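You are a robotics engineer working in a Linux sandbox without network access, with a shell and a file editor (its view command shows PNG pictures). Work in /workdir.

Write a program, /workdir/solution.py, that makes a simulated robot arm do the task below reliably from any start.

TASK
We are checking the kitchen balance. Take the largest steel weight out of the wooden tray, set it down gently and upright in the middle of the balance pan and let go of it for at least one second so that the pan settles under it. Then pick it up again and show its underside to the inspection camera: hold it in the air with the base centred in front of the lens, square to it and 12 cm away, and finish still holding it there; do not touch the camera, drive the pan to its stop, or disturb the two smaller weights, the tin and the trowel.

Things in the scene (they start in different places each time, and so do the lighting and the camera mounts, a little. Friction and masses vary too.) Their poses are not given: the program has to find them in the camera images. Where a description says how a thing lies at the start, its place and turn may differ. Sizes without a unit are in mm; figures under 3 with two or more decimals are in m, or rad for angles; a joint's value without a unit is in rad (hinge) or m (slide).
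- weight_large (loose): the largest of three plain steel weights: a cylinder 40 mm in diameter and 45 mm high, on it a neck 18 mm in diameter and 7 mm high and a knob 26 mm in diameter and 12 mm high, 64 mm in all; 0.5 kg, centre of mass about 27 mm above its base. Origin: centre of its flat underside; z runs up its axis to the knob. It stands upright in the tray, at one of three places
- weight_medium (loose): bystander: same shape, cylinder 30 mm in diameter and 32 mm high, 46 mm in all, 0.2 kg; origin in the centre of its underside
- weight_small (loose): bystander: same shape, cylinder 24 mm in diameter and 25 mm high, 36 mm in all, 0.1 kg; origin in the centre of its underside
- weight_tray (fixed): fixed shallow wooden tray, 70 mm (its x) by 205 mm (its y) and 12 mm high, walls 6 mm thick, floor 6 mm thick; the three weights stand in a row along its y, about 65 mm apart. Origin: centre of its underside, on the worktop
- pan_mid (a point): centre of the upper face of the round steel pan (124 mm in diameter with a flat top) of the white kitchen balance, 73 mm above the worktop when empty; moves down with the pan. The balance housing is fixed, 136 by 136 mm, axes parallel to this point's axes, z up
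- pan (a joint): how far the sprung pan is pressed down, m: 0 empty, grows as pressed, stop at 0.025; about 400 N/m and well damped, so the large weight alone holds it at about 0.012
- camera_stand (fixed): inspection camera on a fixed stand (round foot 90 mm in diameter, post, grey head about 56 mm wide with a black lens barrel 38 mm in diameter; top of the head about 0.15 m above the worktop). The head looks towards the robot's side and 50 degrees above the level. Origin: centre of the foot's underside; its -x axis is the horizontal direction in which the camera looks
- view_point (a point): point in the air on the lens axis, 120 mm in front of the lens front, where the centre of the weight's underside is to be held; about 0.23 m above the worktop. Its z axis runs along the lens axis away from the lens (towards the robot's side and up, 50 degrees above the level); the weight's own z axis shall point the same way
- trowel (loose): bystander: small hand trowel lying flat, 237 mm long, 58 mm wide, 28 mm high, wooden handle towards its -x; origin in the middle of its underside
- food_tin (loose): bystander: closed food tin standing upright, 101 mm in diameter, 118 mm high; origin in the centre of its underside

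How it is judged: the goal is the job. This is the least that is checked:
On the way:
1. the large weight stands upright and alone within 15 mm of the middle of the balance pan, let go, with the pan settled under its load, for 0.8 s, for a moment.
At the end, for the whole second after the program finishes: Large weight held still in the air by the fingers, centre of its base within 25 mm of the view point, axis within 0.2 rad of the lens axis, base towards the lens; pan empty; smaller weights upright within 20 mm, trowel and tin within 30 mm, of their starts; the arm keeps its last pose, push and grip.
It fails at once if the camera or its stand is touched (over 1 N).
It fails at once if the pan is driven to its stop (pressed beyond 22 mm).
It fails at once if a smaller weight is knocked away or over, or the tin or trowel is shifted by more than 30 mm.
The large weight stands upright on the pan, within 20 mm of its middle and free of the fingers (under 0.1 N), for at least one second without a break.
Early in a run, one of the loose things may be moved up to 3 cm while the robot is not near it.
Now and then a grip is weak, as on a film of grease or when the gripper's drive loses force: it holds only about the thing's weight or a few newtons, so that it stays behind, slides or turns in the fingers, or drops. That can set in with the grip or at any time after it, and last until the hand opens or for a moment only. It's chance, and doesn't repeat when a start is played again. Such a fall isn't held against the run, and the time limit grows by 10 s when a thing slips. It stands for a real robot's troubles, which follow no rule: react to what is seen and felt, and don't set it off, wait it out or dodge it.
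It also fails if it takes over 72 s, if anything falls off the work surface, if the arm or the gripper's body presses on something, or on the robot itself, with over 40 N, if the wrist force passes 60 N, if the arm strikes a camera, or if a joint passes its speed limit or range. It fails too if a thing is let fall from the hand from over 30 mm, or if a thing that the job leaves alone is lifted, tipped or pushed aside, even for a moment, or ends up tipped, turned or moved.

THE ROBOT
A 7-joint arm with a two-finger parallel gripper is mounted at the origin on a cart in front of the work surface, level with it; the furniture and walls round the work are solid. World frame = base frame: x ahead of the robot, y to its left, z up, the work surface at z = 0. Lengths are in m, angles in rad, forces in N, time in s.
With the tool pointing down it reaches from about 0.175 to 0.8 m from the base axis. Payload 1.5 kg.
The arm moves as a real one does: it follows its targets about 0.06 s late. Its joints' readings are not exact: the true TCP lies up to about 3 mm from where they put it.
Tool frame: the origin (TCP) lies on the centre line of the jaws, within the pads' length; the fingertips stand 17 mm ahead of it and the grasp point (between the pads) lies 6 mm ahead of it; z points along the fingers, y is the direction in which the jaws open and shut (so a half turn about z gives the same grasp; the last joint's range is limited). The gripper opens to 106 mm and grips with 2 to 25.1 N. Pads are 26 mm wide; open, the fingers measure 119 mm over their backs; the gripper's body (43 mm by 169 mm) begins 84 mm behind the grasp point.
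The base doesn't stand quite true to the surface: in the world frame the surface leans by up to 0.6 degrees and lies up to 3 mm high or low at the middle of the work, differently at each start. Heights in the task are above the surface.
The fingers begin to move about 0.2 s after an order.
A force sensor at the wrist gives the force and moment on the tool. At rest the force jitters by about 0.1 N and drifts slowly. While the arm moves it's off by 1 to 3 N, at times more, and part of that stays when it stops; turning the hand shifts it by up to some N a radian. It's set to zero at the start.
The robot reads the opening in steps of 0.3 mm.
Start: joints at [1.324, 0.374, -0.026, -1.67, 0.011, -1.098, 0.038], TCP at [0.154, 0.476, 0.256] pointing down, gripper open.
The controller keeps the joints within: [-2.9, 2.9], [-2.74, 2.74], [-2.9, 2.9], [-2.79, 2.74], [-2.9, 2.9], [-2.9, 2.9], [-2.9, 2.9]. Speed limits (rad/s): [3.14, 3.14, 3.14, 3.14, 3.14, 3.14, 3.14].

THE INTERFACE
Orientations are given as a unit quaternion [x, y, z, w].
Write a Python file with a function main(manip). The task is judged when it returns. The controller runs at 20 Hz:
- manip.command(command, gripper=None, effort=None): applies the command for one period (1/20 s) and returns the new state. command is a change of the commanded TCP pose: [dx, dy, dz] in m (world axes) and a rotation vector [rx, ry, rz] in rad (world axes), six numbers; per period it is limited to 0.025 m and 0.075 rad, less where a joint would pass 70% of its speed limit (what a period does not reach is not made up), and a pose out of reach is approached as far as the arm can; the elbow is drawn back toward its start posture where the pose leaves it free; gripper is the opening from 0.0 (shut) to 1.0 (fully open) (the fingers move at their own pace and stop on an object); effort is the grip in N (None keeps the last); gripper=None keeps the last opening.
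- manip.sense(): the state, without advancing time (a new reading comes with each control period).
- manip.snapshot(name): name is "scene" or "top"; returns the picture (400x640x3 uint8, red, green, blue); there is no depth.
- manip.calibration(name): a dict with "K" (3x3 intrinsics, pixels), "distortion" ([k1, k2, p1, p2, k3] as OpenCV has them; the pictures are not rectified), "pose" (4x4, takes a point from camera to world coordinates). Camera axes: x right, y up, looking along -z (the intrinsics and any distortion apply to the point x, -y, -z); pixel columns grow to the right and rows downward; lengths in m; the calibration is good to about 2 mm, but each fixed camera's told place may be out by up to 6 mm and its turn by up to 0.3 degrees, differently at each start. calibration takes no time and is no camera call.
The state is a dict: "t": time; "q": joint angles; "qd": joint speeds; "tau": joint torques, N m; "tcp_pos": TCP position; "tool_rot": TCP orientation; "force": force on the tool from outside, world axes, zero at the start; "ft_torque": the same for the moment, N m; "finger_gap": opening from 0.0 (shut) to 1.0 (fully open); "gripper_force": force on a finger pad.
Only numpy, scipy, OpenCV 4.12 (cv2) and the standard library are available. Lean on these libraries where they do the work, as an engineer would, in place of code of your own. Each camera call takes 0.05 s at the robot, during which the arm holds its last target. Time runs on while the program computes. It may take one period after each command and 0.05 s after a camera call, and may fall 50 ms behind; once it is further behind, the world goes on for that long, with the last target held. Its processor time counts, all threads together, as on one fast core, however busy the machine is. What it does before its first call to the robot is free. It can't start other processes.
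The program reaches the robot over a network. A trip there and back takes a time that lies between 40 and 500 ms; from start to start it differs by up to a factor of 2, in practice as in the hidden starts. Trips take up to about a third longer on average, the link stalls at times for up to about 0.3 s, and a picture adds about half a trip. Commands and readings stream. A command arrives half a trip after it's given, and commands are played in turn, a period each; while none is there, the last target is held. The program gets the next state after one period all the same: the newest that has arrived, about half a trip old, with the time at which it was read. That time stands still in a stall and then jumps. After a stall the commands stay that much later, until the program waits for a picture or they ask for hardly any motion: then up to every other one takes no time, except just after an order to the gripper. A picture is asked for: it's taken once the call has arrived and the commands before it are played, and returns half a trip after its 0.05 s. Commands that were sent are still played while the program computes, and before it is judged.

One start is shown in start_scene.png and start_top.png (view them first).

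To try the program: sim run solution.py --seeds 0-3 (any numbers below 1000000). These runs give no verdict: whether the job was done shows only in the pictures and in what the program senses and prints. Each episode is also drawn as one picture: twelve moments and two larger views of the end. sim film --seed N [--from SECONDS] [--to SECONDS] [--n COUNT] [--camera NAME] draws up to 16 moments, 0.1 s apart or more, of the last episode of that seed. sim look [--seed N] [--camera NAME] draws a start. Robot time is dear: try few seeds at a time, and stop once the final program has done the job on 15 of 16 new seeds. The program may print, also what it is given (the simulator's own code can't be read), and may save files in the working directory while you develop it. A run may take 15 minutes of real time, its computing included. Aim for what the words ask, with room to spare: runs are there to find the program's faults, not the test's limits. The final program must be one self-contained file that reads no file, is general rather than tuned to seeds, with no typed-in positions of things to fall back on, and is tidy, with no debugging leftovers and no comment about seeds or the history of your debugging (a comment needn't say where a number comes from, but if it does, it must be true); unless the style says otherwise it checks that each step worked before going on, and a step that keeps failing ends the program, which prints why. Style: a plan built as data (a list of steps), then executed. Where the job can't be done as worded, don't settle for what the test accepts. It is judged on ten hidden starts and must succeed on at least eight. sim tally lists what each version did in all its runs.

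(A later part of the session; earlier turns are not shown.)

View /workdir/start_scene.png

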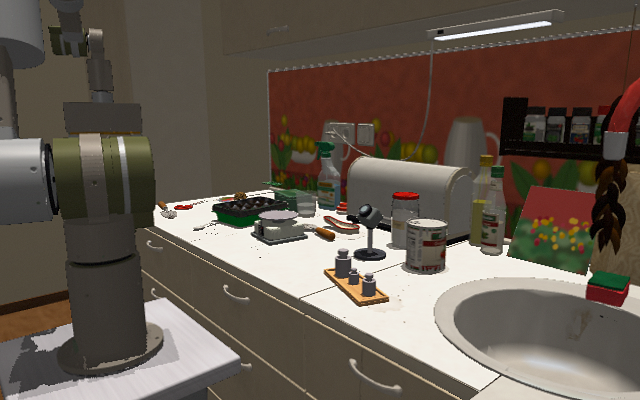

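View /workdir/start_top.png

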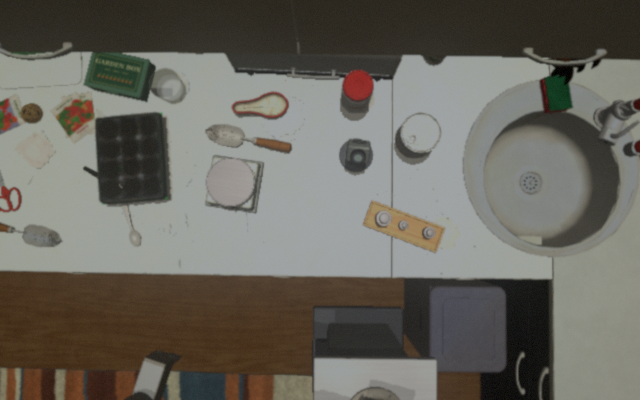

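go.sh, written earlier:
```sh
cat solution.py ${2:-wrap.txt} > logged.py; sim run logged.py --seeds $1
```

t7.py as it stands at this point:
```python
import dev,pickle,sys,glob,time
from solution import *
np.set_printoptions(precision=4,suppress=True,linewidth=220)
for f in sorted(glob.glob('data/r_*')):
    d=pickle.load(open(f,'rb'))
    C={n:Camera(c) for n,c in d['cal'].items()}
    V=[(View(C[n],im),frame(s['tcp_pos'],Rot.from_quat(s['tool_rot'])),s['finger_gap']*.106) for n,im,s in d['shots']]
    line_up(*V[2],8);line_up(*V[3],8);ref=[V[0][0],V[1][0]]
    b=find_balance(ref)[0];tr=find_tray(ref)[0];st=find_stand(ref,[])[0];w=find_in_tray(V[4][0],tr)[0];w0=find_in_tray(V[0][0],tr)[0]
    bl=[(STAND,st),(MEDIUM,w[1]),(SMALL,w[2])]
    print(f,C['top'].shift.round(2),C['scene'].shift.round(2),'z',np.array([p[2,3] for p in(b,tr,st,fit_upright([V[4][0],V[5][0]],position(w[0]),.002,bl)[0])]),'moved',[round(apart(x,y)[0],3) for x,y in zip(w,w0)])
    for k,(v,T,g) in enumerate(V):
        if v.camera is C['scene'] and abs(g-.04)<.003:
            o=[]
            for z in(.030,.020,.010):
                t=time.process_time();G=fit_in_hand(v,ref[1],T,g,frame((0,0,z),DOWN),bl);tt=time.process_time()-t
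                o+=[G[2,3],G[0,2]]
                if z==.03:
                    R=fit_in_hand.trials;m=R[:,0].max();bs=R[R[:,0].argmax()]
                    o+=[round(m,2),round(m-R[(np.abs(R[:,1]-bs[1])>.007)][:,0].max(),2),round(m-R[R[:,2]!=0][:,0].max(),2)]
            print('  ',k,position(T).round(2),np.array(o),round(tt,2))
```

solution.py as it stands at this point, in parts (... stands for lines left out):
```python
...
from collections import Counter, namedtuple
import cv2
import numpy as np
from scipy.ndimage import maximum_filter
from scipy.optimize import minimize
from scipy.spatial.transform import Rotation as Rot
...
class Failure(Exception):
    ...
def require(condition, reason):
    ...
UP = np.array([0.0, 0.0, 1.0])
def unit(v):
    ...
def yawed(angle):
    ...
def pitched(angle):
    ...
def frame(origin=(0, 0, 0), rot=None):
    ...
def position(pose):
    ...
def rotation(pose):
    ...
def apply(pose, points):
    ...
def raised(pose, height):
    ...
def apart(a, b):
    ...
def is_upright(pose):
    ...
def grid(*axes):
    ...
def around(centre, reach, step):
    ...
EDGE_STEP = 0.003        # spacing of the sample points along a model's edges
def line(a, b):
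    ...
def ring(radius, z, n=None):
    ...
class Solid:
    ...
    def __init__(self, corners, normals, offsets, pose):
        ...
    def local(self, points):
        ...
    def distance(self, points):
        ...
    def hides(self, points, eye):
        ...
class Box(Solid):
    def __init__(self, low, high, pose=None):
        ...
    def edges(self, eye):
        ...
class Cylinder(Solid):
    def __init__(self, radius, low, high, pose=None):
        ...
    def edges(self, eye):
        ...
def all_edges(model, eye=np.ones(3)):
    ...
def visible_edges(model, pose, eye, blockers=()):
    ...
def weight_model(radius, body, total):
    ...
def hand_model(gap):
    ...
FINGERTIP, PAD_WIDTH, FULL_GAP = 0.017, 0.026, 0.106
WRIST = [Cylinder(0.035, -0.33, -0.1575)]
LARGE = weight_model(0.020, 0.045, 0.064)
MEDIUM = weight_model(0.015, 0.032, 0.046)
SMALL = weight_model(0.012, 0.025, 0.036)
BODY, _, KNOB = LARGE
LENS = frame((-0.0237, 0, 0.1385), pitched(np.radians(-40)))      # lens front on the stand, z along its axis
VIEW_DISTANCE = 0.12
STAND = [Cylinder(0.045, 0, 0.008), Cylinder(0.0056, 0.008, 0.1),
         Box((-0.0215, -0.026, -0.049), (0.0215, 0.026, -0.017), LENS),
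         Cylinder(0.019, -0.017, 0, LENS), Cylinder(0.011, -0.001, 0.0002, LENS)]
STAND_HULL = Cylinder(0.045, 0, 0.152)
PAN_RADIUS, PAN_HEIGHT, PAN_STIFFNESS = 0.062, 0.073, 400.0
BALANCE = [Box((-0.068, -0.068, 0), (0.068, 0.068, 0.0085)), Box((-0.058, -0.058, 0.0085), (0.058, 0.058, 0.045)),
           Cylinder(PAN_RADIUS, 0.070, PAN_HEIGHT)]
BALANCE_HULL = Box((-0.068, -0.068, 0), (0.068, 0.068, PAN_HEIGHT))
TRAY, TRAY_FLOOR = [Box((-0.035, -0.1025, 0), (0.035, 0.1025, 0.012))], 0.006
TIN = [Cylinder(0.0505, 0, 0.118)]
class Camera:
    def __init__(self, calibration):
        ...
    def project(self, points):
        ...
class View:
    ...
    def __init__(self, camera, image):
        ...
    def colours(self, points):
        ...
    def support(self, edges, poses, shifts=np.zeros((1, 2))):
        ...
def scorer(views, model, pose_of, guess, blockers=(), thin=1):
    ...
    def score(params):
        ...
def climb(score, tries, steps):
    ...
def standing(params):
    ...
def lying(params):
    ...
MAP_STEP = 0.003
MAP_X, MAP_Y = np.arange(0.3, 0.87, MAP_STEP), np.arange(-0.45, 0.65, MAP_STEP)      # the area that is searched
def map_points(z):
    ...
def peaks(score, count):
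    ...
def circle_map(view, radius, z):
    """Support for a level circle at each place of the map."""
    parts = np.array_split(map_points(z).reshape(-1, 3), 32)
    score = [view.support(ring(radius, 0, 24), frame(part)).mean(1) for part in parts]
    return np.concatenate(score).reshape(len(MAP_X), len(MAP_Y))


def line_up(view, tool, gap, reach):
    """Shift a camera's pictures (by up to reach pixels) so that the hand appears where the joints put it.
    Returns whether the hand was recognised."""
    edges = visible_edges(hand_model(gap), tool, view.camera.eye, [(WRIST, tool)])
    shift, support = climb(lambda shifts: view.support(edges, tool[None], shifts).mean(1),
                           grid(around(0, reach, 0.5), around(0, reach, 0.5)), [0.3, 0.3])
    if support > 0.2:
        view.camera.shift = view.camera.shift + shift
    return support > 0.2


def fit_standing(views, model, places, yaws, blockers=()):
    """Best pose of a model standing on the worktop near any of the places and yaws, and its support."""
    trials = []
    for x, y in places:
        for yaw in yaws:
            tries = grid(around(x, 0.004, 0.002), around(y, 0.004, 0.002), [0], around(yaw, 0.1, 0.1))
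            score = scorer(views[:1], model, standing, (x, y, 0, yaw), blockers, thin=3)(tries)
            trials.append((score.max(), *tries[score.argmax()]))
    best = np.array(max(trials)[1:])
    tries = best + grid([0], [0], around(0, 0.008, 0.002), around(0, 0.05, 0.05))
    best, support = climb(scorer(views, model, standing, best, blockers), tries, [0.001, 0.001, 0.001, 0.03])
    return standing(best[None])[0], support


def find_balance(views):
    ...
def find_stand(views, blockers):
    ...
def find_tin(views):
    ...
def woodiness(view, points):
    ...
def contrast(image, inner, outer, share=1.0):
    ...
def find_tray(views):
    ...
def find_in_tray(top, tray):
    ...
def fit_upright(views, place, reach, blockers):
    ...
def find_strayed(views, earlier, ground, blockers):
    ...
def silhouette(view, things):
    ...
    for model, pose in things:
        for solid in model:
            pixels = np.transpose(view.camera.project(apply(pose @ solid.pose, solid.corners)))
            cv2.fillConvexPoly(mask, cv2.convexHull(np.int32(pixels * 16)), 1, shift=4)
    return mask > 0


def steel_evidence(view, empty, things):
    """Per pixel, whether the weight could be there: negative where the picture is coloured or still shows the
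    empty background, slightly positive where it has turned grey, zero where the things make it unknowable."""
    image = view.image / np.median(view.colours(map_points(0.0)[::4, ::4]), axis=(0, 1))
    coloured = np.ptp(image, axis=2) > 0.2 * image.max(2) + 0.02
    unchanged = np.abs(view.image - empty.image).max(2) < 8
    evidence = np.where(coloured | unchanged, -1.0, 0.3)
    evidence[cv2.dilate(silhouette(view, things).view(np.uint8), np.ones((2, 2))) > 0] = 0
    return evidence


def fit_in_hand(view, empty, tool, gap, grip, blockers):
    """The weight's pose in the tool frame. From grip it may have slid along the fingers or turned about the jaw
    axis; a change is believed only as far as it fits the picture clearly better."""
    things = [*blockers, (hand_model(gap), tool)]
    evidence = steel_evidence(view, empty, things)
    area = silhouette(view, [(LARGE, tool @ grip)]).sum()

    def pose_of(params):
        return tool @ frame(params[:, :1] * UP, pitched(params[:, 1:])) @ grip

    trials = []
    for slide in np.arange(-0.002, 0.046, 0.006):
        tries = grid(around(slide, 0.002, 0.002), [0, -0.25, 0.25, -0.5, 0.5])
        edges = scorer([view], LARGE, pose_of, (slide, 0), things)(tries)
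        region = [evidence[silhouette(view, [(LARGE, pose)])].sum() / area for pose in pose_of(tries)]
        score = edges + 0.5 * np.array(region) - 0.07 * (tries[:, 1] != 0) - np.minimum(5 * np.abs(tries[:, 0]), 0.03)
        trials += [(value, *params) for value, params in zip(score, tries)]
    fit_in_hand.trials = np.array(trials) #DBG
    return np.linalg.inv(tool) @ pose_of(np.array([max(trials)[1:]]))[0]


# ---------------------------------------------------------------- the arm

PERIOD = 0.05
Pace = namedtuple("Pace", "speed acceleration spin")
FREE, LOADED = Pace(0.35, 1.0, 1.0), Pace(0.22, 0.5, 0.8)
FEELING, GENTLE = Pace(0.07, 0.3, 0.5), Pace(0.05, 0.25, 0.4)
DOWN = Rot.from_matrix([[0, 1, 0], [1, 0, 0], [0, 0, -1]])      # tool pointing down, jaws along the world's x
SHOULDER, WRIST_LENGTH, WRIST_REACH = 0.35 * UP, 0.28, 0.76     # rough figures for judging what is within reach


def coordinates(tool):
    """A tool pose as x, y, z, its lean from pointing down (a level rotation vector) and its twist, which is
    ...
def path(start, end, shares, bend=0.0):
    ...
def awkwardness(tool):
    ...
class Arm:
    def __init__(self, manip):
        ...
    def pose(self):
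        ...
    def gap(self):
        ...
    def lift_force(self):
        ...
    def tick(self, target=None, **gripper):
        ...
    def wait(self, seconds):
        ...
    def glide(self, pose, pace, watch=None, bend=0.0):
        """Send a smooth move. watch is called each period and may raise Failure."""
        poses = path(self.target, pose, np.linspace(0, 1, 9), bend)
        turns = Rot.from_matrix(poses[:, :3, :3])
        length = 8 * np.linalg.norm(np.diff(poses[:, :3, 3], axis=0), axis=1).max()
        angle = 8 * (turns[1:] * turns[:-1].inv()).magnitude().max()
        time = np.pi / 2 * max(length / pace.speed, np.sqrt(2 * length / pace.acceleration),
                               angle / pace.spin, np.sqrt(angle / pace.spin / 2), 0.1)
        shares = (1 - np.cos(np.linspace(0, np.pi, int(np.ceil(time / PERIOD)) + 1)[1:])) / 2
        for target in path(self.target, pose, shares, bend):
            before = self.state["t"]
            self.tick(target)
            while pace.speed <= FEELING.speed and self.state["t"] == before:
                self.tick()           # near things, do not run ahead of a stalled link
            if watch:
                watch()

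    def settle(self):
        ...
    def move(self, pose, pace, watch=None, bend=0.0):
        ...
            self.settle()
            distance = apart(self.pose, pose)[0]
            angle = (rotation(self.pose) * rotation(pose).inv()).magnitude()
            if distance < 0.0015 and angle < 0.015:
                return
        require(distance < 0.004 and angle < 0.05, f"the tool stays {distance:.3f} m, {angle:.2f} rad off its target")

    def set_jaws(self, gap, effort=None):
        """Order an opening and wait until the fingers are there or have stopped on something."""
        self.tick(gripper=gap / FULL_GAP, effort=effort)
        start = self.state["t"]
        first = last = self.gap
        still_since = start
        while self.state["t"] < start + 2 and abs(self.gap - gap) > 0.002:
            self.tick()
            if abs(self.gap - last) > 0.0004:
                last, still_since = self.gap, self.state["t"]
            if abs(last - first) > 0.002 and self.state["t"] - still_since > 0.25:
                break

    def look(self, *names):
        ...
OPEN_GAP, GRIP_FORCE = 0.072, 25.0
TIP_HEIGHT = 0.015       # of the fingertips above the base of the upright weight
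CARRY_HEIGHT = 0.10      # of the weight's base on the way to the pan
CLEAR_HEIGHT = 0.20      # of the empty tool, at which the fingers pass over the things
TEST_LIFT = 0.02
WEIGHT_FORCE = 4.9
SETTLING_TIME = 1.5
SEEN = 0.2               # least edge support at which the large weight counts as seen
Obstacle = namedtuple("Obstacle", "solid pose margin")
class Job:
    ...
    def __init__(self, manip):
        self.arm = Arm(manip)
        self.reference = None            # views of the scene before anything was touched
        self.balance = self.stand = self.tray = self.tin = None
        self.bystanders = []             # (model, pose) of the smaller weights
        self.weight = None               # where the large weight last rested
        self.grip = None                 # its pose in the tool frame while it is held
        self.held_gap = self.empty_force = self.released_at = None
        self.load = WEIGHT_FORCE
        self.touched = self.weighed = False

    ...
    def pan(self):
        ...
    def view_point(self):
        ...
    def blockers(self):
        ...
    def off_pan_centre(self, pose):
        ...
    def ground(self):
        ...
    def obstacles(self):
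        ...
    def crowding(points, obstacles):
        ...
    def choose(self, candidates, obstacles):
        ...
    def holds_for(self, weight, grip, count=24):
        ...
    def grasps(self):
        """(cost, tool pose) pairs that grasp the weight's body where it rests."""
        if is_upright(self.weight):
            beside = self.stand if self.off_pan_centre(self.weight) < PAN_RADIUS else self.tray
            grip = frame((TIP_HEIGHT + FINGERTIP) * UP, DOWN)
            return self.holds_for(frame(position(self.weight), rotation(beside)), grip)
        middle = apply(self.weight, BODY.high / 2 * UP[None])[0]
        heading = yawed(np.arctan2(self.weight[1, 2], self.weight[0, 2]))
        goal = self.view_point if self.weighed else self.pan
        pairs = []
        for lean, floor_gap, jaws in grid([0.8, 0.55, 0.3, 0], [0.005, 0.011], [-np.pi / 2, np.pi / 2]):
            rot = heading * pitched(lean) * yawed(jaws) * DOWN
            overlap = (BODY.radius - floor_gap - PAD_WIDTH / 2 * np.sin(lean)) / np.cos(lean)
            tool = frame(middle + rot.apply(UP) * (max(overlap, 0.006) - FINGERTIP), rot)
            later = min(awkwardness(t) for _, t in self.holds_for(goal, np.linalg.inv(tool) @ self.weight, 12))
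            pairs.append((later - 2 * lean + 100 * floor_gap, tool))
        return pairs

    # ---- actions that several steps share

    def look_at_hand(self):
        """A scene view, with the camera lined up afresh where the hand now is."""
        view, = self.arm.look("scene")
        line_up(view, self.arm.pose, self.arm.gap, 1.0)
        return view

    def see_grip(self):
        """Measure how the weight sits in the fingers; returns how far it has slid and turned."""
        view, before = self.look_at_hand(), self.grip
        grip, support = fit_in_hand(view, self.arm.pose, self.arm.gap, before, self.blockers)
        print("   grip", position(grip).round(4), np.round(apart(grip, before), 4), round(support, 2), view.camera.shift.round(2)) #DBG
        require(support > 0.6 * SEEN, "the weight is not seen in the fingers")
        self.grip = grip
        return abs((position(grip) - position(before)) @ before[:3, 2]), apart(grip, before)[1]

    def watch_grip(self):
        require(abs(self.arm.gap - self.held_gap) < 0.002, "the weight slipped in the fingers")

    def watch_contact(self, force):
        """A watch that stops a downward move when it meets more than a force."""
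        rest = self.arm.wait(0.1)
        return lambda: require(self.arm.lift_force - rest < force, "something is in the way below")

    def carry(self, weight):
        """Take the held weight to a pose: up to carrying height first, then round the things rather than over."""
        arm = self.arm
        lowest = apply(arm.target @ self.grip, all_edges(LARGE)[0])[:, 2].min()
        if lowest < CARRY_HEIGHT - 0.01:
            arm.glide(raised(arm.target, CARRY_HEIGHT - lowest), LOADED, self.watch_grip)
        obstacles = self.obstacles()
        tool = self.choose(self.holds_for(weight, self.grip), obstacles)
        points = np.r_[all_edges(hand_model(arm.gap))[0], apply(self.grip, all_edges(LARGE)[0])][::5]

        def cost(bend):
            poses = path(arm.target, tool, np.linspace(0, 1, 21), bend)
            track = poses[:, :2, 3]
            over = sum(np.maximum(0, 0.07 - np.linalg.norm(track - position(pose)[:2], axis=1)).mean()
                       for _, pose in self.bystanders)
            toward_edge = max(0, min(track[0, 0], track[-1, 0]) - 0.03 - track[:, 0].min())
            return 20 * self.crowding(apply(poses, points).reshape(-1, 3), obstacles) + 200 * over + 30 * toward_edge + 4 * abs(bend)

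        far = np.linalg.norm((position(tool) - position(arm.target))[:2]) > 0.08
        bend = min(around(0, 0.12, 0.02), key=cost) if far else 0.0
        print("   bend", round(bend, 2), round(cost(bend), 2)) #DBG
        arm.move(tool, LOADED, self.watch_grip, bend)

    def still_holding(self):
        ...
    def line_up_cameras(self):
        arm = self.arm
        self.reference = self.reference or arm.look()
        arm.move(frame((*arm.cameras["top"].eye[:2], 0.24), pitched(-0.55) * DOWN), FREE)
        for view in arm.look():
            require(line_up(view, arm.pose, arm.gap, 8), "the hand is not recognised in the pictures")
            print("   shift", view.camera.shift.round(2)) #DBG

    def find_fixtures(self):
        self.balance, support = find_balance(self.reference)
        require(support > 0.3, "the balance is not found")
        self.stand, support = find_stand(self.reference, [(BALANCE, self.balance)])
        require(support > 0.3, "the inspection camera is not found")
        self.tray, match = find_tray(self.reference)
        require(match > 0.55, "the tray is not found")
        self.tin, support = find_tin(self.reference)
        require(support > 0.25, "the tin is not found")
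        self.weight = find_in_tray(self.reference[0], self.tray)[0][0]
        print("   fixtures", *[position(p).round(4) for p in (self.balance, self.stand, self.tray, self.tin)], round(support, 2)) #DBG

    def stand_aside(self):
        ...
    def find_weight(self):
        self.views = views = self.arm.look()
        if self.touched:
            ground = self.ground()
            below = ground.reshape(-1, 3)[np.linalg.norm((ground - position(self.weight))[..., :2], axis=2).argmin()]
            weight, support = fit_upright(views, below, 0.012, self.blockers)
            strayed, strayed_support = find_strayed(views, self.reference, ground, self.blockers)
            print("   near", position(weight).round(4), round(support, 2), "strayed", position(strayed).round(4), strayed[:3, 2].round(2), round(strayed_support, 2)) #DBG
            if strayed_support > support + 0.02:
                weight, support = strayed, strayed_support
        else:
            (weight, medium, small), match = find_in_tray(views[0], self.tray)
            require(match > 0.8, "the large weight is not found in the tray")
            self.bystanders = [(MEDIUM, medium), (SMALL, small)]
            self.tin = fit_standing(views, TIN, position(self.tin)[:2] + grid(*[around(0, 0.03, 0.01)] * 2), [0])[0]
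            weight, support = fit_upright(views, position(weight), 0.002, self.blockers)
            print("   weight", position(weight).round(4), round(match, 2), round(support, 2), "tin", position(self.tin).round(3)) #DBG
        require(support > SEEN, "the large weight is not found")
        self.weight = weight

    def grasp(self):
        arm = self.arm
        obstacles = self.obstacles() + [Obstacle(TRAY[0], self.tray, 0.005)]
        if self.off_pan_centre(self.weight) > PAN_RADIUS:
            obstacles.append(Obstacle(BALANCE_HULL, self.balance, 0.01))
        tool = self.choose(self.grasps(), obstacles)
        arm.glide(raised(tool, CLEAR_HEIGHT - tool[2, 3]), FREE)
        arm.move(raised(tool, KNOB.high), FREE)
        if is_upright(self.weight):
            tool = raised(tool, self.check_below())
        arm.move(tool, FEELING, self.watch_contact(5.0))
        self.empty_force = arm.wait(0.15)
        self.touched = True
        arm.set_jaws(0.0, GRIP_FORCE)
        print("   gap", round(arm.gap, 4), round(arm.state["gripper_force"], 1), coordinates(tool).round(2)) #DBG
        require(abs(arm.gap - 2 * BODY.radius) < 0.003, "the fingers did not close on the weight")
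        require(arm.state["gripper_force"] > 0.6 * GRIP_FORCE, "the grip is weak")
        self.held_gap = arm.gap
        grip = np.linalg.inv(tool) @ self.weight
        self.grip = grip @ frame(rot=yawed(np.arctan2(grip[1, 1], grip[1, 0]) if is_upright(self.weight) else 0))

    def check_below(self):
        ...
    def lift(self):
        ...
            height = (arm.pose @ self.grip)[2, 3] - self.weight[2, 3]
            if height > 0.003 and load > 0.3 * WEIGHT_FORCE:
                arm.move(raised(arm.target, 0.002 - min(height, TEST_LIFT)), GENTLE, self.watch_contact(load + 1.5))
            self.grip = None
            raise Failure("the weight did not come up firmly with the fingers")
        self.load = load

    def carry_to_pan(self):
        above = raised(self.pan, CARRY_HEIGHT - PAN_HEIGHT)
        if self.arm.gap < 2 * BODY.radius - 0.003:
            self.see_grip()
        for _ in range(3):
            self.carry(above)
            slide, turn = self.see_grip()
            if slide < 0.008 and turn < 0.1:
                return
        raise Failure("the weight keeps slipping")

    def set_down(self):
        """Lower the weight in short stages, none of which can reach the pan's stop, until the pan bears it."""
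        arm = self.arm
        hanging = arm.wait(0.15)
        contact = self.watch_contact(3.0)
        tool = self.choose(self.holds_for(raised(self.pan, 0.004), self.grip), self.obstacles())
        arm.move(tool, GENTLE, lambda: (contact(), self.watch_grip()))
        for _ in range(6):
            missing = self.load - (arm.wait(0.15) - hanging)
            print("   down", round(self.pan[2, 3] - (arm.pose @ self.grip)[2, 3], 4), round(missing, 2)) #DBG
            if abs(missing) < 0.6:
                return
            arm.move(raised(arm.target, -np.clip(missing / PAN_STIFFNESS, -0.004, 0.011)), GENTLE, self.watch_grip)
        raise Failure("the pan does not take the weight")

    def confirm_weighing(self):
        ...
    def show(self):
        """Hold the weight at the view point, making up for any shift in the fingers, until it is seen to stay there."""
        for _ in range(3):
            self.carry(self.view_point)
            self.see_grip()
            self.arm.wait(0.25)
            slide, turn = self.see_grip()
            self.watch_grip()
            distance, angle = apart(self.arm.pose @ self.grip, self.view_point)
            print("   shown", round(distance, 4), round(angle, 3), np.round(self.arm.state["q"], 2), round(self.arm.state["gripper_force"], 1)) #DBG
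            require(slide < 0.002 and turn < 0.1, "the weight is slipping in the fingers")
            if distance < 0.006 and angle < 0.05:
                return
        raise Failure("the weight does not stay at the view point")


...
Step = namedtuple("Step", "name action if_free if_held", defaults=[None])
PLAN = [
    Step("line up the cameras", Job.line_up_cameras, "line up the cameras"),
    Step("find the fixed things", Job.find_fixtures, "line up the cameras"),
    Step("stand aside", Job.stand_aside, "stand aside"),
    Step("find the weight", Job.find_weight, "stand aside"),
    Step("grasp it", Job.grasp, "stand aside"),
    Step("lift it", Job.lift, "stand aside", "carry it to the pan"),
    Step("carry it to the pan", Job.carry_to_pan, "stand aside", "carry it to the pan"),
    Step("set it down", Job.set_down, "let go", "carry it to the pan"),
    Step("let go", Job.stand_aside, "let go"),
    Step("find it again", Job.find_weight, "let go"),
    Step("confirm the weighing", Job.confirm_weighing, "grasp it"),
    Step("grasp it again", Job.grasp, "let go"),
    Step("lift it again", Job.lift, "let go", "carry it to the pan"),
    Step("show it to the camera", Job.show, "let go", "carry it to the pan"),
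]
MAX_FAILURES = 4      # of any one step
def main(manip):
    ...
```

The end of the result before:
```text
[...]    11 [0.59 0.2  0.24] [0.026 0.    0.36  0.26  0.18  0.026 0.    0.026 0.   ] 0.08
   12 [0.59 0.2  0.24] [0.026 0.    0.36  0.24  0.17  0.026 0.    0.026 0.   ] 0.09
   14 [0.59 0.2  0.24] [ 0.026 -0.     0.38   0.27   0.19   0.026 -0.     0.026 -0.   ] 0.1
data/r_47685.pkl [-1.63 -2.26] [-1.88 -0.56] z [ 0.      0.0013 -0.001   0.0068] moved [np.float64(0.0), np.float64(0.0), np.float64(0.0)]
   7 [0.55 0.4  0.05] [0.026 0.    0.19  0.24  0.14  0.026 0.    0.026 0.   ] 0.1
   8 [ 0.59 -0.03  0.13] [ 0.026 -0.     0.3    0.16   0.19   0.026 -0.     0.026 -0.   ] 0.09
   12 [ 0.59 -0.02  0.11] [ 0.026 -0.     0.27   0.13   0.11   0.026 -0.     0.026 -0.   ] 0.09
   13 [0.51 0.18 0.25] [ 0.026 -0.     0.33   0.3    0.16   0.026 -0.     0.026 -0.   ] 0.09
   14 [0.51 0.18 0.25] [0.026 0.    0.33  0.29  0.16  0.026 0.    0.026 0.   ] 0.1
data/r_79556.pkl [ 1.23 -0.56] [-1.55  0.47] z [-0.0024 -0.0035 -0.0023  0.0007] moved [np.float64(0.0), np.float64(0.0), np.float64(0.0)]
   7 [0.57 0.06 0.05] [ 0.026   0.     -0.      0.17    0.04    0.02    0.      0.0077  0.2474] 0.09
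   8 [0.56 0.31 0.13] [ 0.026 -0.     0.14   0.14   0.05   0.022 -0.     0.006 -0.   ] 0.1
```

```bash
cd /workdir; python3 - <<'E'
s=open('solution.py').read()
a=s.index("def steel_evidence");b=s.index("    area = silhouette(")
s=s[:a]+'''def is_coloured(view):
    """Mask of the pixels that are not grey, the worktop's tint taken out."""
    image = view.image / np.median(view.colours(map_points(0.0)[::4, ::4]), axis=(0, 1))
    return np.ptp(image, axis=2) > 0.2 * image.max(2) + 0.02


def steel_evidence(view, background, things):
    """Per pixel, whether the weight is there: -1 where the picture is coloured or still shows the background,
    +1 where colour has turned grey, less where a shadow would look the same, 0 on the known things."""
    unchanged = np.abs(view.image - background.image).max(2) < 8
    evidence = np.select([is_coloured(view), background.weight_mask, unchanged, is_coloured(background)],
                         [-1.0, 0.5, -1.0, 1.0], 0.5)
    evidence[cv2.dilate(silhouette(view, things).view(np.uint8), np.ones((2, 2))) > 0] = 0
    return evidence


def fit_in_hand(view, background, tool, gap, grip, blockers):
    """The weight's pose in the tool frame. From grip it may have slid along the fingers or turned about the jaw
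    axis; a change is believed only as far as it fits the picture clearly better."""
    things = [*blockers, (hand_model(gap), tool)]
    evidence = steel_evidence(view, background, things)
'''+s[b:]
open('solution.py','w').write(s)
s=open('t7.py').read()
s=s.replace("    print(f,","    ref[1].weight_mask=silhouette(ref[1],[(LARGE,w0[0])])\n    print(f,").replace("for f in sorted","I=[]\nfor f in sorted")
s=s.replace("if z==.03:","if z==.01:").replace("round(m-R[(np.abs(R[:,1]-bs[1])>.007)][:,0].max(),2)","round(m-R[R[:,1]<.008][:,0].max(),2),round(m-R[R[:,1]>.032][:,0].max(),2)")
s+='''            e=steel_evidence(v,ref[1],bl+[(hand_model(g),T)]);u,r=[int(a[0]) for a in v.camera.project(position(T)[None])]
            if k not in(17,18,19,14): I+=[cv2.resize(x[r-22:r+22,u-22:u+22],None,fx=5,fy=5,interpolation=0) for x in(np.clip(v.image*1.3,0,255).astype(np.uint8),np.dstack([(e*127+128).astype(np.uint8)]*3))]
dev.save('a.png',dev.grid(I,8))
'''
open('t7.py','w').write(s)
E
python3 t7.py
```

View /workdir/a.png

```text
data/r_15862.pkl [-1.43 -2.18] [ 1.42 -2.45] z [ 0.0019  0.0006 -0.0018  0.0051] moved [np.float64(0.0), np.float64(0.0), np.float64(0.0)]
   10 [0.55 0.29 0.06] [0.03 0.   0.03 0.   0.03 0.   0.24 0.09 0.25 0.11] 0.13
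   11 [ 0.48 -0.01  0.13] [ 0.03  -0.     0.032 -0.     0.032 -0.     0.39   0.23   0.29   0.1  ] 0.13
   15 [ 0.48 -0.01  0.11] [0.032 0.    0.032 0.    0.01  0.    0.26  0.    0.07  0.05 ] 0.13
   16 [0.57 0.14 0.25] [0.034 0.    0.034 0.    0.034 0.    0.3   0.15  0.16  0.11 ] 0.12
   17 [0.57 0.14 0.25] [ 0.034 -0.     0.034 -0.     0.034 -0.     0.29   0.15   0.16   0.11 ] 0.13
   18 [0.56 0.14 0.25] [ 0.032 -0.     0.032 -0.     0.032 -0.     0.32   0.18   0.18   0.13 ] 0.13
   19 [0.56 0.14 0.25] [ 0.034 -0.     0.034 -0.     0.034 -0.     0.29   0.16   0.18   0.11 ] 0.14
data/r_29848.pkl [-0.52  3.43] [-1.86  1.3 ] z [-0.0011 -0.005  -0.0038  0.002 ] moved [np.float64(0.0), np.float64(0.0), np.float64(0.0)]
   7 [0.49 0.37 0.05] [0.03 0.   0.03 0.   0.03 0.   0.28 0.19 0.27 0.09] 0.13
   8 [ 0.51 -0.08  0.13] [0.032 0.    0.032 0.    0.032 0.    0.35  0.36  0.36  0.2  ] 0.12
   12 [ 0.52 -0.08  0.1 ] [ 0.026 -0.     0.024 -0.     0.026 -0.     0.19   0.12   0.13   0.11 ] 0.14
   13 [0.57 0.02 0.25] [0.028 0.    0.024 0.    0.026 0.    0.2   0.09  0.31  0.1  ] 0.12
   14 [0.57 0.02 0.25] [0.028 0.    0.028 0.    0.026 0.    0.19  0.08  0.3   0.11 ] 0.11
data/r_31685.pkl [-4.27  1.78] [ 0.69 -0.43] z [ 0.0003 -0.0007 -0.0025  0.0059] moved [np.float64(0.0), np.float64(0.0), np.float64(0.0)]
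   7 [0.54 0.38 0.12] [ 0.026 -0.     0.022 -0.     0.022 -0.     0.3    0.21   0.26   0.1  ] 0.13
   11 [0.59 0.2  0.24] [0.026 0.    0.026 0.    0.026 0.    0.45  0.18  0.45  0.17 ] 0.13
   12 [0.59 0.2  0.24] [0.026 0.    0.026 0.    0.026 0.    0.45  0.17  0.45  0.16 ] 0.13
   14 [0.59 0.2  0.24] [ 0.026 -0.     0.026 -0.     0.026 -0.     0.46   0.19   0.47   0.18 ] 0.13
data/r_47685.pkl [-1.63 -2.26] [-1.88 -0.56] z [ 0.      0.0013 -0.001   0.0068] moved [np.float64(0.0), np.float64(0.0), np.float64(0.0)]
   7 [0.55 0.4  0.05] [0.026 0.    0.026 0.    0.026 0.    0.33  0.22  0.38  0.11 ] 0.13
   8 [ 0.59 -0.03  0.13] [ 0.026 -0.     0.026 -0.     0.026 -0.     0.3    0.22   0.32   0.14 ] 0.12
   12 [ 0.59 -0.02  0.11] [ 0.026 -0.     0.026 -0.     0.026 -0.     0.28   0.21   0.1    0.22 ] 0.12
   13 [0.51 0.18 0.25] [ 0.026 -0.     0.026 -0.     0.026 -0.     0.41   0.24   0.36   0.17 ] 0.12
   14 [0.51 0.18 0.25] [0.026 0.    0.026 0.    0.026 0.    0.41  0.23  0.35  0.17 ] 0.14
data/r_79556.pkl [ 1.23 -0.56] [-1.55  0.47] z [-0.0024 -0.0035 -0.0023  0.0007] moved [np.float64(0.0), np.float64(0.0), np.float64(0.0)]
   7 [0.57 0.06 0.05] [0.026 0.    0.02  0.    0.02  0.    0.22  0.04  0.2   0.05 ] 0.11
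   8 [0.56 0.31 0.13] [ 0.026 -0.     0.022 -0.     0.026 -0.     0.2    0.02   0.2    0.07 ] 0.13
```

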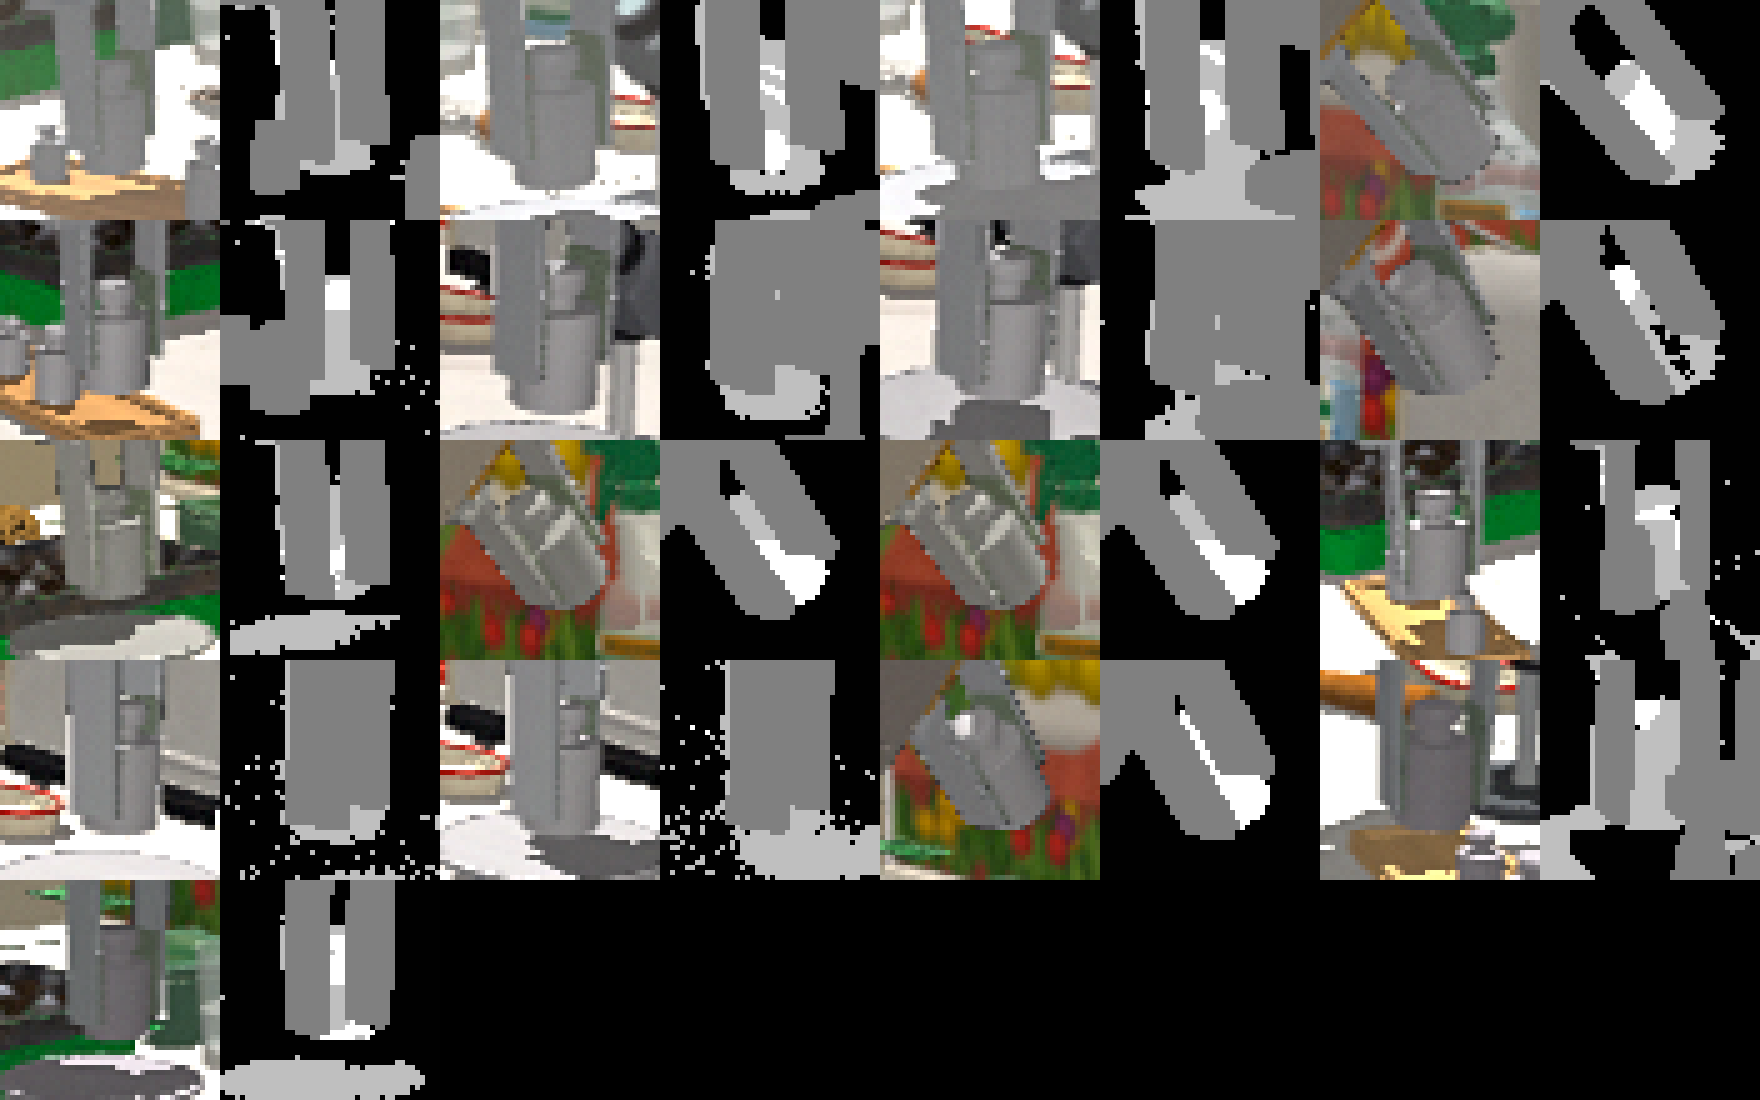

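```bash
cd /workdir; python3 - <<'E'
s=open('solution.py').read()
def rep(a,b,n=1):
    global s
    assert s.count(a)>=1,a
    s=s.replace(a,b)
def between(a,b,new):
    global s
    i=s.index(a);j=s.index(b,i);s=s[:i]+new+s[j:]
between("def line_up(","def fit_standing",'''def line_up(view, tool, gap):
    """Shift a camera's pictures so that the hand appears where the joints put it; returns whether it was found."""
    edges = visible_edges(hand_model(gap), tool, view.camera.eye, [(WRIST, tool)])
    shift, support = climb(lambda shifts: view.support(edges, tool[None], shifts).mean(1),
                           grid(around(0, 8, 0.5), around(0, 8, 0.5)), [0.3, 0.3])
    if support > 0.2:
        view.camera.shift = view.camera.shift + shift
    return support > 0.2


''')
between("def steel_evidence","    area = silhouette(",'''def steel_evidence(view, background, first_place, things):
    """Per pixel, whether the weight is there: -1 where the picture is coloured or still shows the background,
    +1 where colour has turned grey, less where a shadow would look the same or where the weight stands in the
    background picture (first_place), 0 on the known things."""
    unchanged = np.abs(view.image - background.image).max(2) < 8
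    cases = [is_coloured(view), silhouette(view, [(LARGE, first_place)]), unchanged, is_coloured(background)]
    evidence = np.select(cases, [-1.0, 0.4, -1.0, 1.0], 0.4)
    evidence[cv2.dilate(silhouette(view, things).view(np.uint8), np.ones((2, 2))) > 0] = 0
    return evidence


def fit_in_hand(view, evidence, tool, grip, things):
    """The weight's pose in the tool frame. From grip it may have slid along the fingers or turned about the jaw
    axis; a change is believed only as far as it fits the picture clearly better."""
''')
rep("np.arange(-0.002, 0.046, 0.006)","np.arange(-0.004, 0.046, 0.006)")
rep("    fit_in_hand.trials = np.array(trials) #DBG\n","")
rep('''        """Send a smooth move. watch is called each period and may raise Failure."""''','''        """Send a smooth move. watch is called each period; it may raise Failure, or end the move early by
        returning True. Returns whether the whole move was sent."""''')
rep('''            if watch:
                watch()
''','''            if watch and watch():
                return False
        return True
''')
rep('''    def set_jaws(''','''    def lower(self, pose, pace, force, watch=None):
        """Go down to a pose, but stop on meeting more than a force; returns whether the way was free."""
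        rest = self.wait(0.1)
        free = self.glide(pose, pace, lambda: (watch and watch()) or self.lift_force - rest > force)
        self.settle()
        return free

    def set_jaws(''')
rep("FEELING, GENTLE = Pace(0.07, 0.3, 0.5), Pace(0.05, 0.25, 0.4)","FEELING, GENTLE = Pace(0.065, 0.3, 0.5), Pace(0.04, 0.25, 0.4)")
rep('''        self.grip = None                 # its pose in the tool frame while it is held
''','''        self.first_place = None          # where it stands in the reference views
        self.taken = self.grip = None    # its pose in the tool frame when it was grasped and now, while it is held
''')
rep("self.touched = self.weighed = False","self.touched = self.weighed = self.looked_twice = self.grasped_twice = False")
between("    def look_at_hand","    def watch_grip",'''    def see_grip(self):
        """Measure how the weight sits in the fingers; returns how far it has slid and turned since the last look."""
        (view,), tool, before = self.arm.look("scene"), self.arm.pose, self.grip
        things = [*self.bystanders, (hand_model(self.arm.gap), tool)]
        evidence = steel_evidence(view, self.reference[1], self.first_place, things)
        self.grip = fit_in_hand(view, evidence, tool, self.taken, things)
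        print("   grip", np.round(apart(self.grip, self.taken), 4), round(self.grip[2, 3], 4)) #DBG
        return apart(self.grip, before)

''')
between("    def watch_contact","    def carry(","")
rep("line_up(view, arm.pose, arm.gap, 8)","line_up(view, arm.pose, arm.gap)")
rep("self.weight = find_in_tray(self.reference[0], self.tray)[0][0]","self.weight = self.first_place = find_in_tray(self.reference[0], self.tray)[0][0]")
rep("self.views = views = ","views = ")
between("        if is_upright(self.weight):\n            tool = raised(tool, self.check_below","        self.empty_force = arm.wait",'''        if not self.touched and not self.looked_twice and self.has_moved():
            self.looked_twice = True
            raise Failure("the weight seems to have been moved")
        if not arm.lower(tool, FEELING, 5.0):
            require(arm.pose[2, 3] - tool[2, 3] < 0.008, "the fingers met something on the way down")
            tool = raised(tool, arm.pose[2, 3] - tool[2, 3] + 0.004)
            arm.move(tool, GENTLE)
''')
between("        self.grip = grip @ frame(rot","    def carry_to_pan",'''        roll = np.arctan2(grip[1, 1], grip[1, 0]) if is_upright(self.weight) else 0.0
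        self.taken = self.grip = grip @ frame(rot=yawed(roll))

    def has_moved(self):
        """From just above the weight: whether the scene camera sees it clearly better somewhere else."""
        place, blockers = position(self.weight), self.blockers + [(hand_model(self.arm.gap), self.arm.pose)]
        score = scorer(self.arm.look("scene"), LARGE, standing, place, blockers)
        here = score(place + grid(*[around(0, 0.003, 0.0015)] * 3)).max()
        elsewhere = score(place + grid(around(0, 0.034, 0.002), around(0, 0.034, 0.002), [0])).max()
        print("   below", round(here, 2), round(elsewhere, 2)) #DBG
        return elsewhere > here + 0.04

    def lift(self):
        """Lift the weight just clear and check that it has come along firmly; if not, lower it again."""
        arm = self.arm
        sink = self.load / PAN_STIFFNESS if self.off_pan_centre(self.weight) < PAN_RADIUS else 0.0
        arm.move(raised(arm.target, TEST_LIFT + sink), FEELING, self.watch_grip)
        load = self.empty_force - arm.wait(0.15)
        slide, turn = self.see_grip()
        print("   load", round(load, 2), round(arm.state["gripper_force"], 1)) #DBG
        weak = load < 0.6 * WEIGHT_FORCE or arm.state["gripper_force"] < 0.6 * GRIP_FORCE
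        shifted = (slide > 0.007 or turn > 0.1) and not self.grasped_twice      # a second time it is lived with
        self.grasped_twice = weak or shifted
        if weak or shifted:
            height = min((arm.pose @ self.grip)[2, 3] - self.weight[2, 3], TEST_LIFT + sink)
            if height > 0.004 and load > 0.3 * WEIGHT_FORCE:
                arm.lower(raised(arm.target, 0.002 - height), GENTLE, 0.8 * load)
            self.grip = None
            raise Failure("the weight did not come up firmly with the fingers")
        self.load = load

''')
between("        contact = self.watch_contact(3.0)","        for _ in range(6)",'''        tool = self.choose(self.holds_for(raised(self.pan, 0.002), self.grip), self.obstacles())
        arm.lower(tool, GENTLE, 2.2, self.watch_grip)
''')
rep("for _ in range(6)","for _ in range(7)")
rep("require(slide < 0.002 and turn < 0.1","require(slide < 0.003 and turn < 0.1")
rep("if distance < 0.006 and angle < 0.05","if distance < 0.005 and angle < 0.05")
open('solution.py','w').write(s)
E
rm data/r_*; bash go.sh 3,20,21,22
```

```text
seed 3: ran (48.68 s, 2.12 s of it while the program computed)
  peaks (forces smoothed over 0.04 s; joint_speed as a share of its limit): {'wrist_N': 5.76, 'joint_speed': 0.32}
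  printed:
    log 79556
    0.0 line up the cameras
       shift [ 1.26 -0.55]
       shift [-1.55  0.53]
    4.9 find the fixed things
       fixtures [ 0.5644  0.3312 -0.0023] [ 0.6858  0.1105 -0.002 ] [ 0.5428 -0.0026 -0.0036] [ 0.7329 -0.1508 -0.0027] 0.63
    4.9 stand aside
    7.2 find the weight
       weight [5.652e-01 5.970e-02 1.000e-04] 0.99 0.36 tin [ 0.733 -0.151 -0.003]
    7.6 grasp it
       below 0.22 0.22
       gap 0.0396 25.0 [ 0.57  0.06  0.03  0.    0.    0.   -0.81]
    12.8 lift it
       grip [0.0085 0.25  ] 0.029
       load 4.82 25.0
    15.0 s: 'lift it' failed: the weight did not come up firmly with the fingers
    15.2 stand aside
    18.3 find the weight
       near [0.5641 0.0584 0.0006] 0.35 strayed [0.4303 0.0416 0.0121] [-1.   -0.05  0.  ] 0.26
    18.6 grasp it
       gap 0.0396 25.0 [ 0.56  0.06  0.03  0.    0.    0.   -1.08]
    23.8 lift it
       grip [0.002 0.   ] 0.03
       load 5.17 25.0
    25.2 carry it to the pan
       bend 0.0 0.07
       grip [0.01 0.  ] 0.042
       bend 0.0 0.0
       grip [0.004 0.   ] 0.036
    30.4 set it down
       down -0.0025 5.24
       down 0.0081 0.87
       down 0.0106 0.21
    33.8 let go
    36.8 find it again
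       near [0.5618 0.3267 0.0585] 0.41 strayed [0.5611 0.3253 0.0585] [0. 0. 1.] 0.43
    37.2 confirm the weighing
       on pan [-0.0033 -0.0059 -0.0123]
    37.6 grasp it again
       gap 0.0396 25.0 [ 0.56  0.33  0.09  0.    0.    0.   -1.11]
    42.6 lift it again
       grip [0.002 0.   ] 0.03
       load 5.01 25.0
    44.0 show it to the camera
       bend 0.0 0.0
       grip [0. 0.] 0.032
       grip [0. 0.] 0.032
       shown 0.0022 0.001 [ 0.62  0.37 -0.4  -2.02 -0.1  -0.09 -1.23] 25.0
    47.2 s: the weight has been weighed and is held in front of the lens.
seed 20: ran (58.9 s, 2.96 s of it while the program computed)
  peaks (forces smoothed over 0.04 s; joint_speed as a share of its limit): {'wrist_N': 15.86, 'joint_speed': 0.37}
  printed:
    log 89493
    0.0 line up the cameras
       shift [1.73 0.52]
       shift [ 0.15 -1.59]
    5.0 find the fixed things
       fixtures [ 0.4576  0.2499 -0.0022] [ 0.628   0.0774 -0.0016] [ 0.5132 -0.104  -0.0031] [ 0.7225 -0.1446  0.0022] 0.48
    5.0 stand aside
    7.5 find the weight
       weight [ 0.4734 -0.0525  0.0066] 0.96 0.25 tin [ 0.723 -0.145  0.002]
    7.8 grasp it
       below 0.17 0.19
       gap 0.0396 25.0 [ 0.47 -0.05  0.04  0.    0.    0.   -2.22]
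    12.8 lift it
       grip [0. 0.] 0.032
       load 4.86 25.0
    14.0 carry it to the pan
       bend 0.0 0.0
       grip [0.002 0.   ] 0.03
    18.2 set it down
       down -0.0016 3.97
       down 0.0078 0.28
    20.8 let go
    23.9 find it again
       near [0.4543 0.2477 0.063 ] 0.24 strayed [0.4725 0.2787 0.0544] [0. 0. 1.] 0.27
    24.3 confirm the weighing
    24.3 s: 'confirm the weighing' failed: the weight does not stand in the middle of the pan
    24.6 grasp it
       gap 0.0007 0.6 [ 0.47  0.28  0.09  0.    0.    0.   -1.13]
    29.3 s: 'grasp it' failed: the fingers did not close on the weight
    29.5 stand aside
    32.7 find the weight
       near [0.4894 0.2695 0.055 ] 0.23 strayed [0.4896 0.2697 0.0547] [0. 0. 1.] 0.23
    33.1 grasp it
       gap 0.0007 0.5 [ 0.49  0.27  0.09  0.    0.    0.   -1.16]
    38.2 s: 'grasp it' failed: the fingers did not close on the weight
    38.3 stand aside
    41.6 find the weight
       near [0.4997 0.26   0.0543] 0.14 strayed [0.4815 0.2695 0.0781] [ 0.99 -0.12  0.  ] 0.22
    41.9 grasp it
    48.0 s: 'grasp it' failed: the fingers met something on the way down
    48.1 stand aside
    53.7 find the weight
       near [0.5    0.2592 0.0553] 0.19 strayed [0.4811 0.5306 0.0138] [-0.7  -0.72  0.  ] 0.19
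    54.0 s: 'find the weight' failed: the large weight is not found
    54.4 stand aside
    54.8 find the weight
       near [0.5004 0.2597 0.0553] 0.19 strayed [0.4324 0.6023 0.0205] [-0.93 -0.37  0.  ] 0.19
    55.1 s: 'find the weight' failed: the large weight is not found
    55.5 stand aside
    55.9 find the weight
       near [0.5001 0.2593 0.0554] 0.19 strayed [0.4821 0.5302 0.0138] [-0.71 -0.7   0.  ] 0.18
    56.2 s: 'find the weight' failed: the large weight is not found
    56.5 stand aside
    56.9 find the weight
       near [0.501  0.2598 0.0553] 0.2 strayed [0.4812 0.5297 0.0141] [-0.7  -0.71  0.  ] 0.19
    57.2 s: 'find the weight' failed: the large weight is not found
    Giving up: 'find the weight' has failed 4 times.
seed 21: ran (44.46 s, 1.5 s of it while the program computed)
  peaks (forces smoothed over 0.04 s; joint_speed as a share of its limit): {'wrist_N': 5.86, 'joint_speed': 0.4}
  printed:
    log 35856
    0.0 line up the cameras
       shift [-3.33 -2.57]
       shift [-0.6  -4.62]
    5.0 find the fixed things
       fixtures [ 0.5529 -0.0542  0.0041] [ 0.6437  0.1796 -0.0037] [ 0.5563  0.2823 -0.0006] [ 0.7068 -0.1142 -0.0009] 0.59
    5.0 stand aside
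    7.2 find the weight
       weight [0.5113 0.2485 0.0039] 0.95 0.35 tin [ 0.707 -0.114 -0.001]
    7.6 grasp it
       below 0.33 0.33
       gap 0.0396 25.0 [0.51 0.25 0.04 0.   0.   0.   0.2 ]
    14.6 lift it
       grip [0.002 0.   ] 0.03
       load 5.0 25.0
    15.9 carry it to the pan
       bend 0.0 0.08
       grip [0.002 0.   ] 0.03
    21.3 set it down
       down -0.0017 4.97
       down 0.0093 2.24
       down 0.015 -0.17
    24.9 let go
    31.9 find it again
       near [ 0.5553 -0.0514  0.0632] 0.31 strayed [ 0.5547 -0.0516  0.0615] [0. 0. 1.] 0.32
    32.3 confirm the weighing
       on pan [ 0.0024  0.0029 -0.0139]
    32.7 grasp it again
       gap 0.0396 25.0 [ 0.56 -0.05  0.1   0.    0.    0.   -1.62]
    37.9 lift it again
       grip [0.002 0.   ] 0.034
       load 5.12 25.0
    39.5 show it to the camera
       bend 0.0 0.0
       grip [0.002 0.   ] 0.034
       grip [0.002 0.   ] 0.034
       shown 0.0002 0.0 [ 1.16  0.54 -0.76 -1.99 -0.16 -0.16 -0.79] 25.0
    43.0 s: the weight has been weighed and is held in front of the lens.
seed 22: ran (37.43 s, 1.4 s of it while the program computed)
  peaks (forces smoothed over 0.04 s; joint_speed as a share of its limit): {'wrist_N': 5.92, 'joint_speed': 0.43}
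  printed:
    log 97358
    0.0 line up the cameras
       shift [0.03 0.76]
       shift [-0.9   1.53]
    5.1 find the fixed things
       fixtures [ 5.421e-01  3.363e-01 -4.000e-04] [ 0.652   0.1448 -0.0033] [ 0.5565 -0.0033 -0.0035] [ 0.748  -0.1216 -0.005 ] 0.58
    5.1 stand aside
    7.7 find the weight
       weight [ 0.597  -0.0566  0.0038] 0.97 0.36 tin [ 0.748 -0.121 -0.005]
    8.0 grasp it
       below 0.2 0.19
       gap 0.0396 25.0 [ 0.6  -0.06  0.04  0.    0.    0.   -2.42]
    13.4 lift it
       grip [0. 0.] 0.032
       load 5.25 25.0
    14.7 carry it to the pan
       bend 0.04 3.25
       grip [0.002 0.   ] 0.03
    19.5 set it down
       down -0.0012 5.0
       down 0.0088 1.5
       down 0.0127 -0.24
    22.9 let go
    26.0 find it again
       near [0.5399 0.3336 0.0598] 0.39 strayed [0.5399 0.3337 0.0597] [0. 0. 1.] 0.39
    26.3 confirm the weighing
       on pan [-0.0022 -0.0027 -0.0128]
    26.6 grasp it again
       gap 0.0396 25.0 [ 0.54  0.33  0.09  0.    0.    0.   -0.97]
    31.6 lift it again
       grip [0. 0.] 0.032
       load 4.95 25.0
    33.1 show it to the camera
       bend 0.0 0.0
       grip [0.004 0.   ] 0.028
       grip [0.004 0.   ] 0.028
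       shown 0.0039 0.001 [ 1.05  0.49 -0.71 -2.02 -0.25 -0.12 -0.78] 25.0
    36.0 s: the weight has been weighed and is held in front of the lens.
seed 3 drawn, picture: /workdir/pics/film_27_3.png
seed 20 drawn, picture: /workdir/pics/film_27_20.png
seed 21 drawn, picture: /workdir/pics/film_27_21.png
seed 22 drawn, picture: /workdir/pics/film_27_22.png
4 run
```

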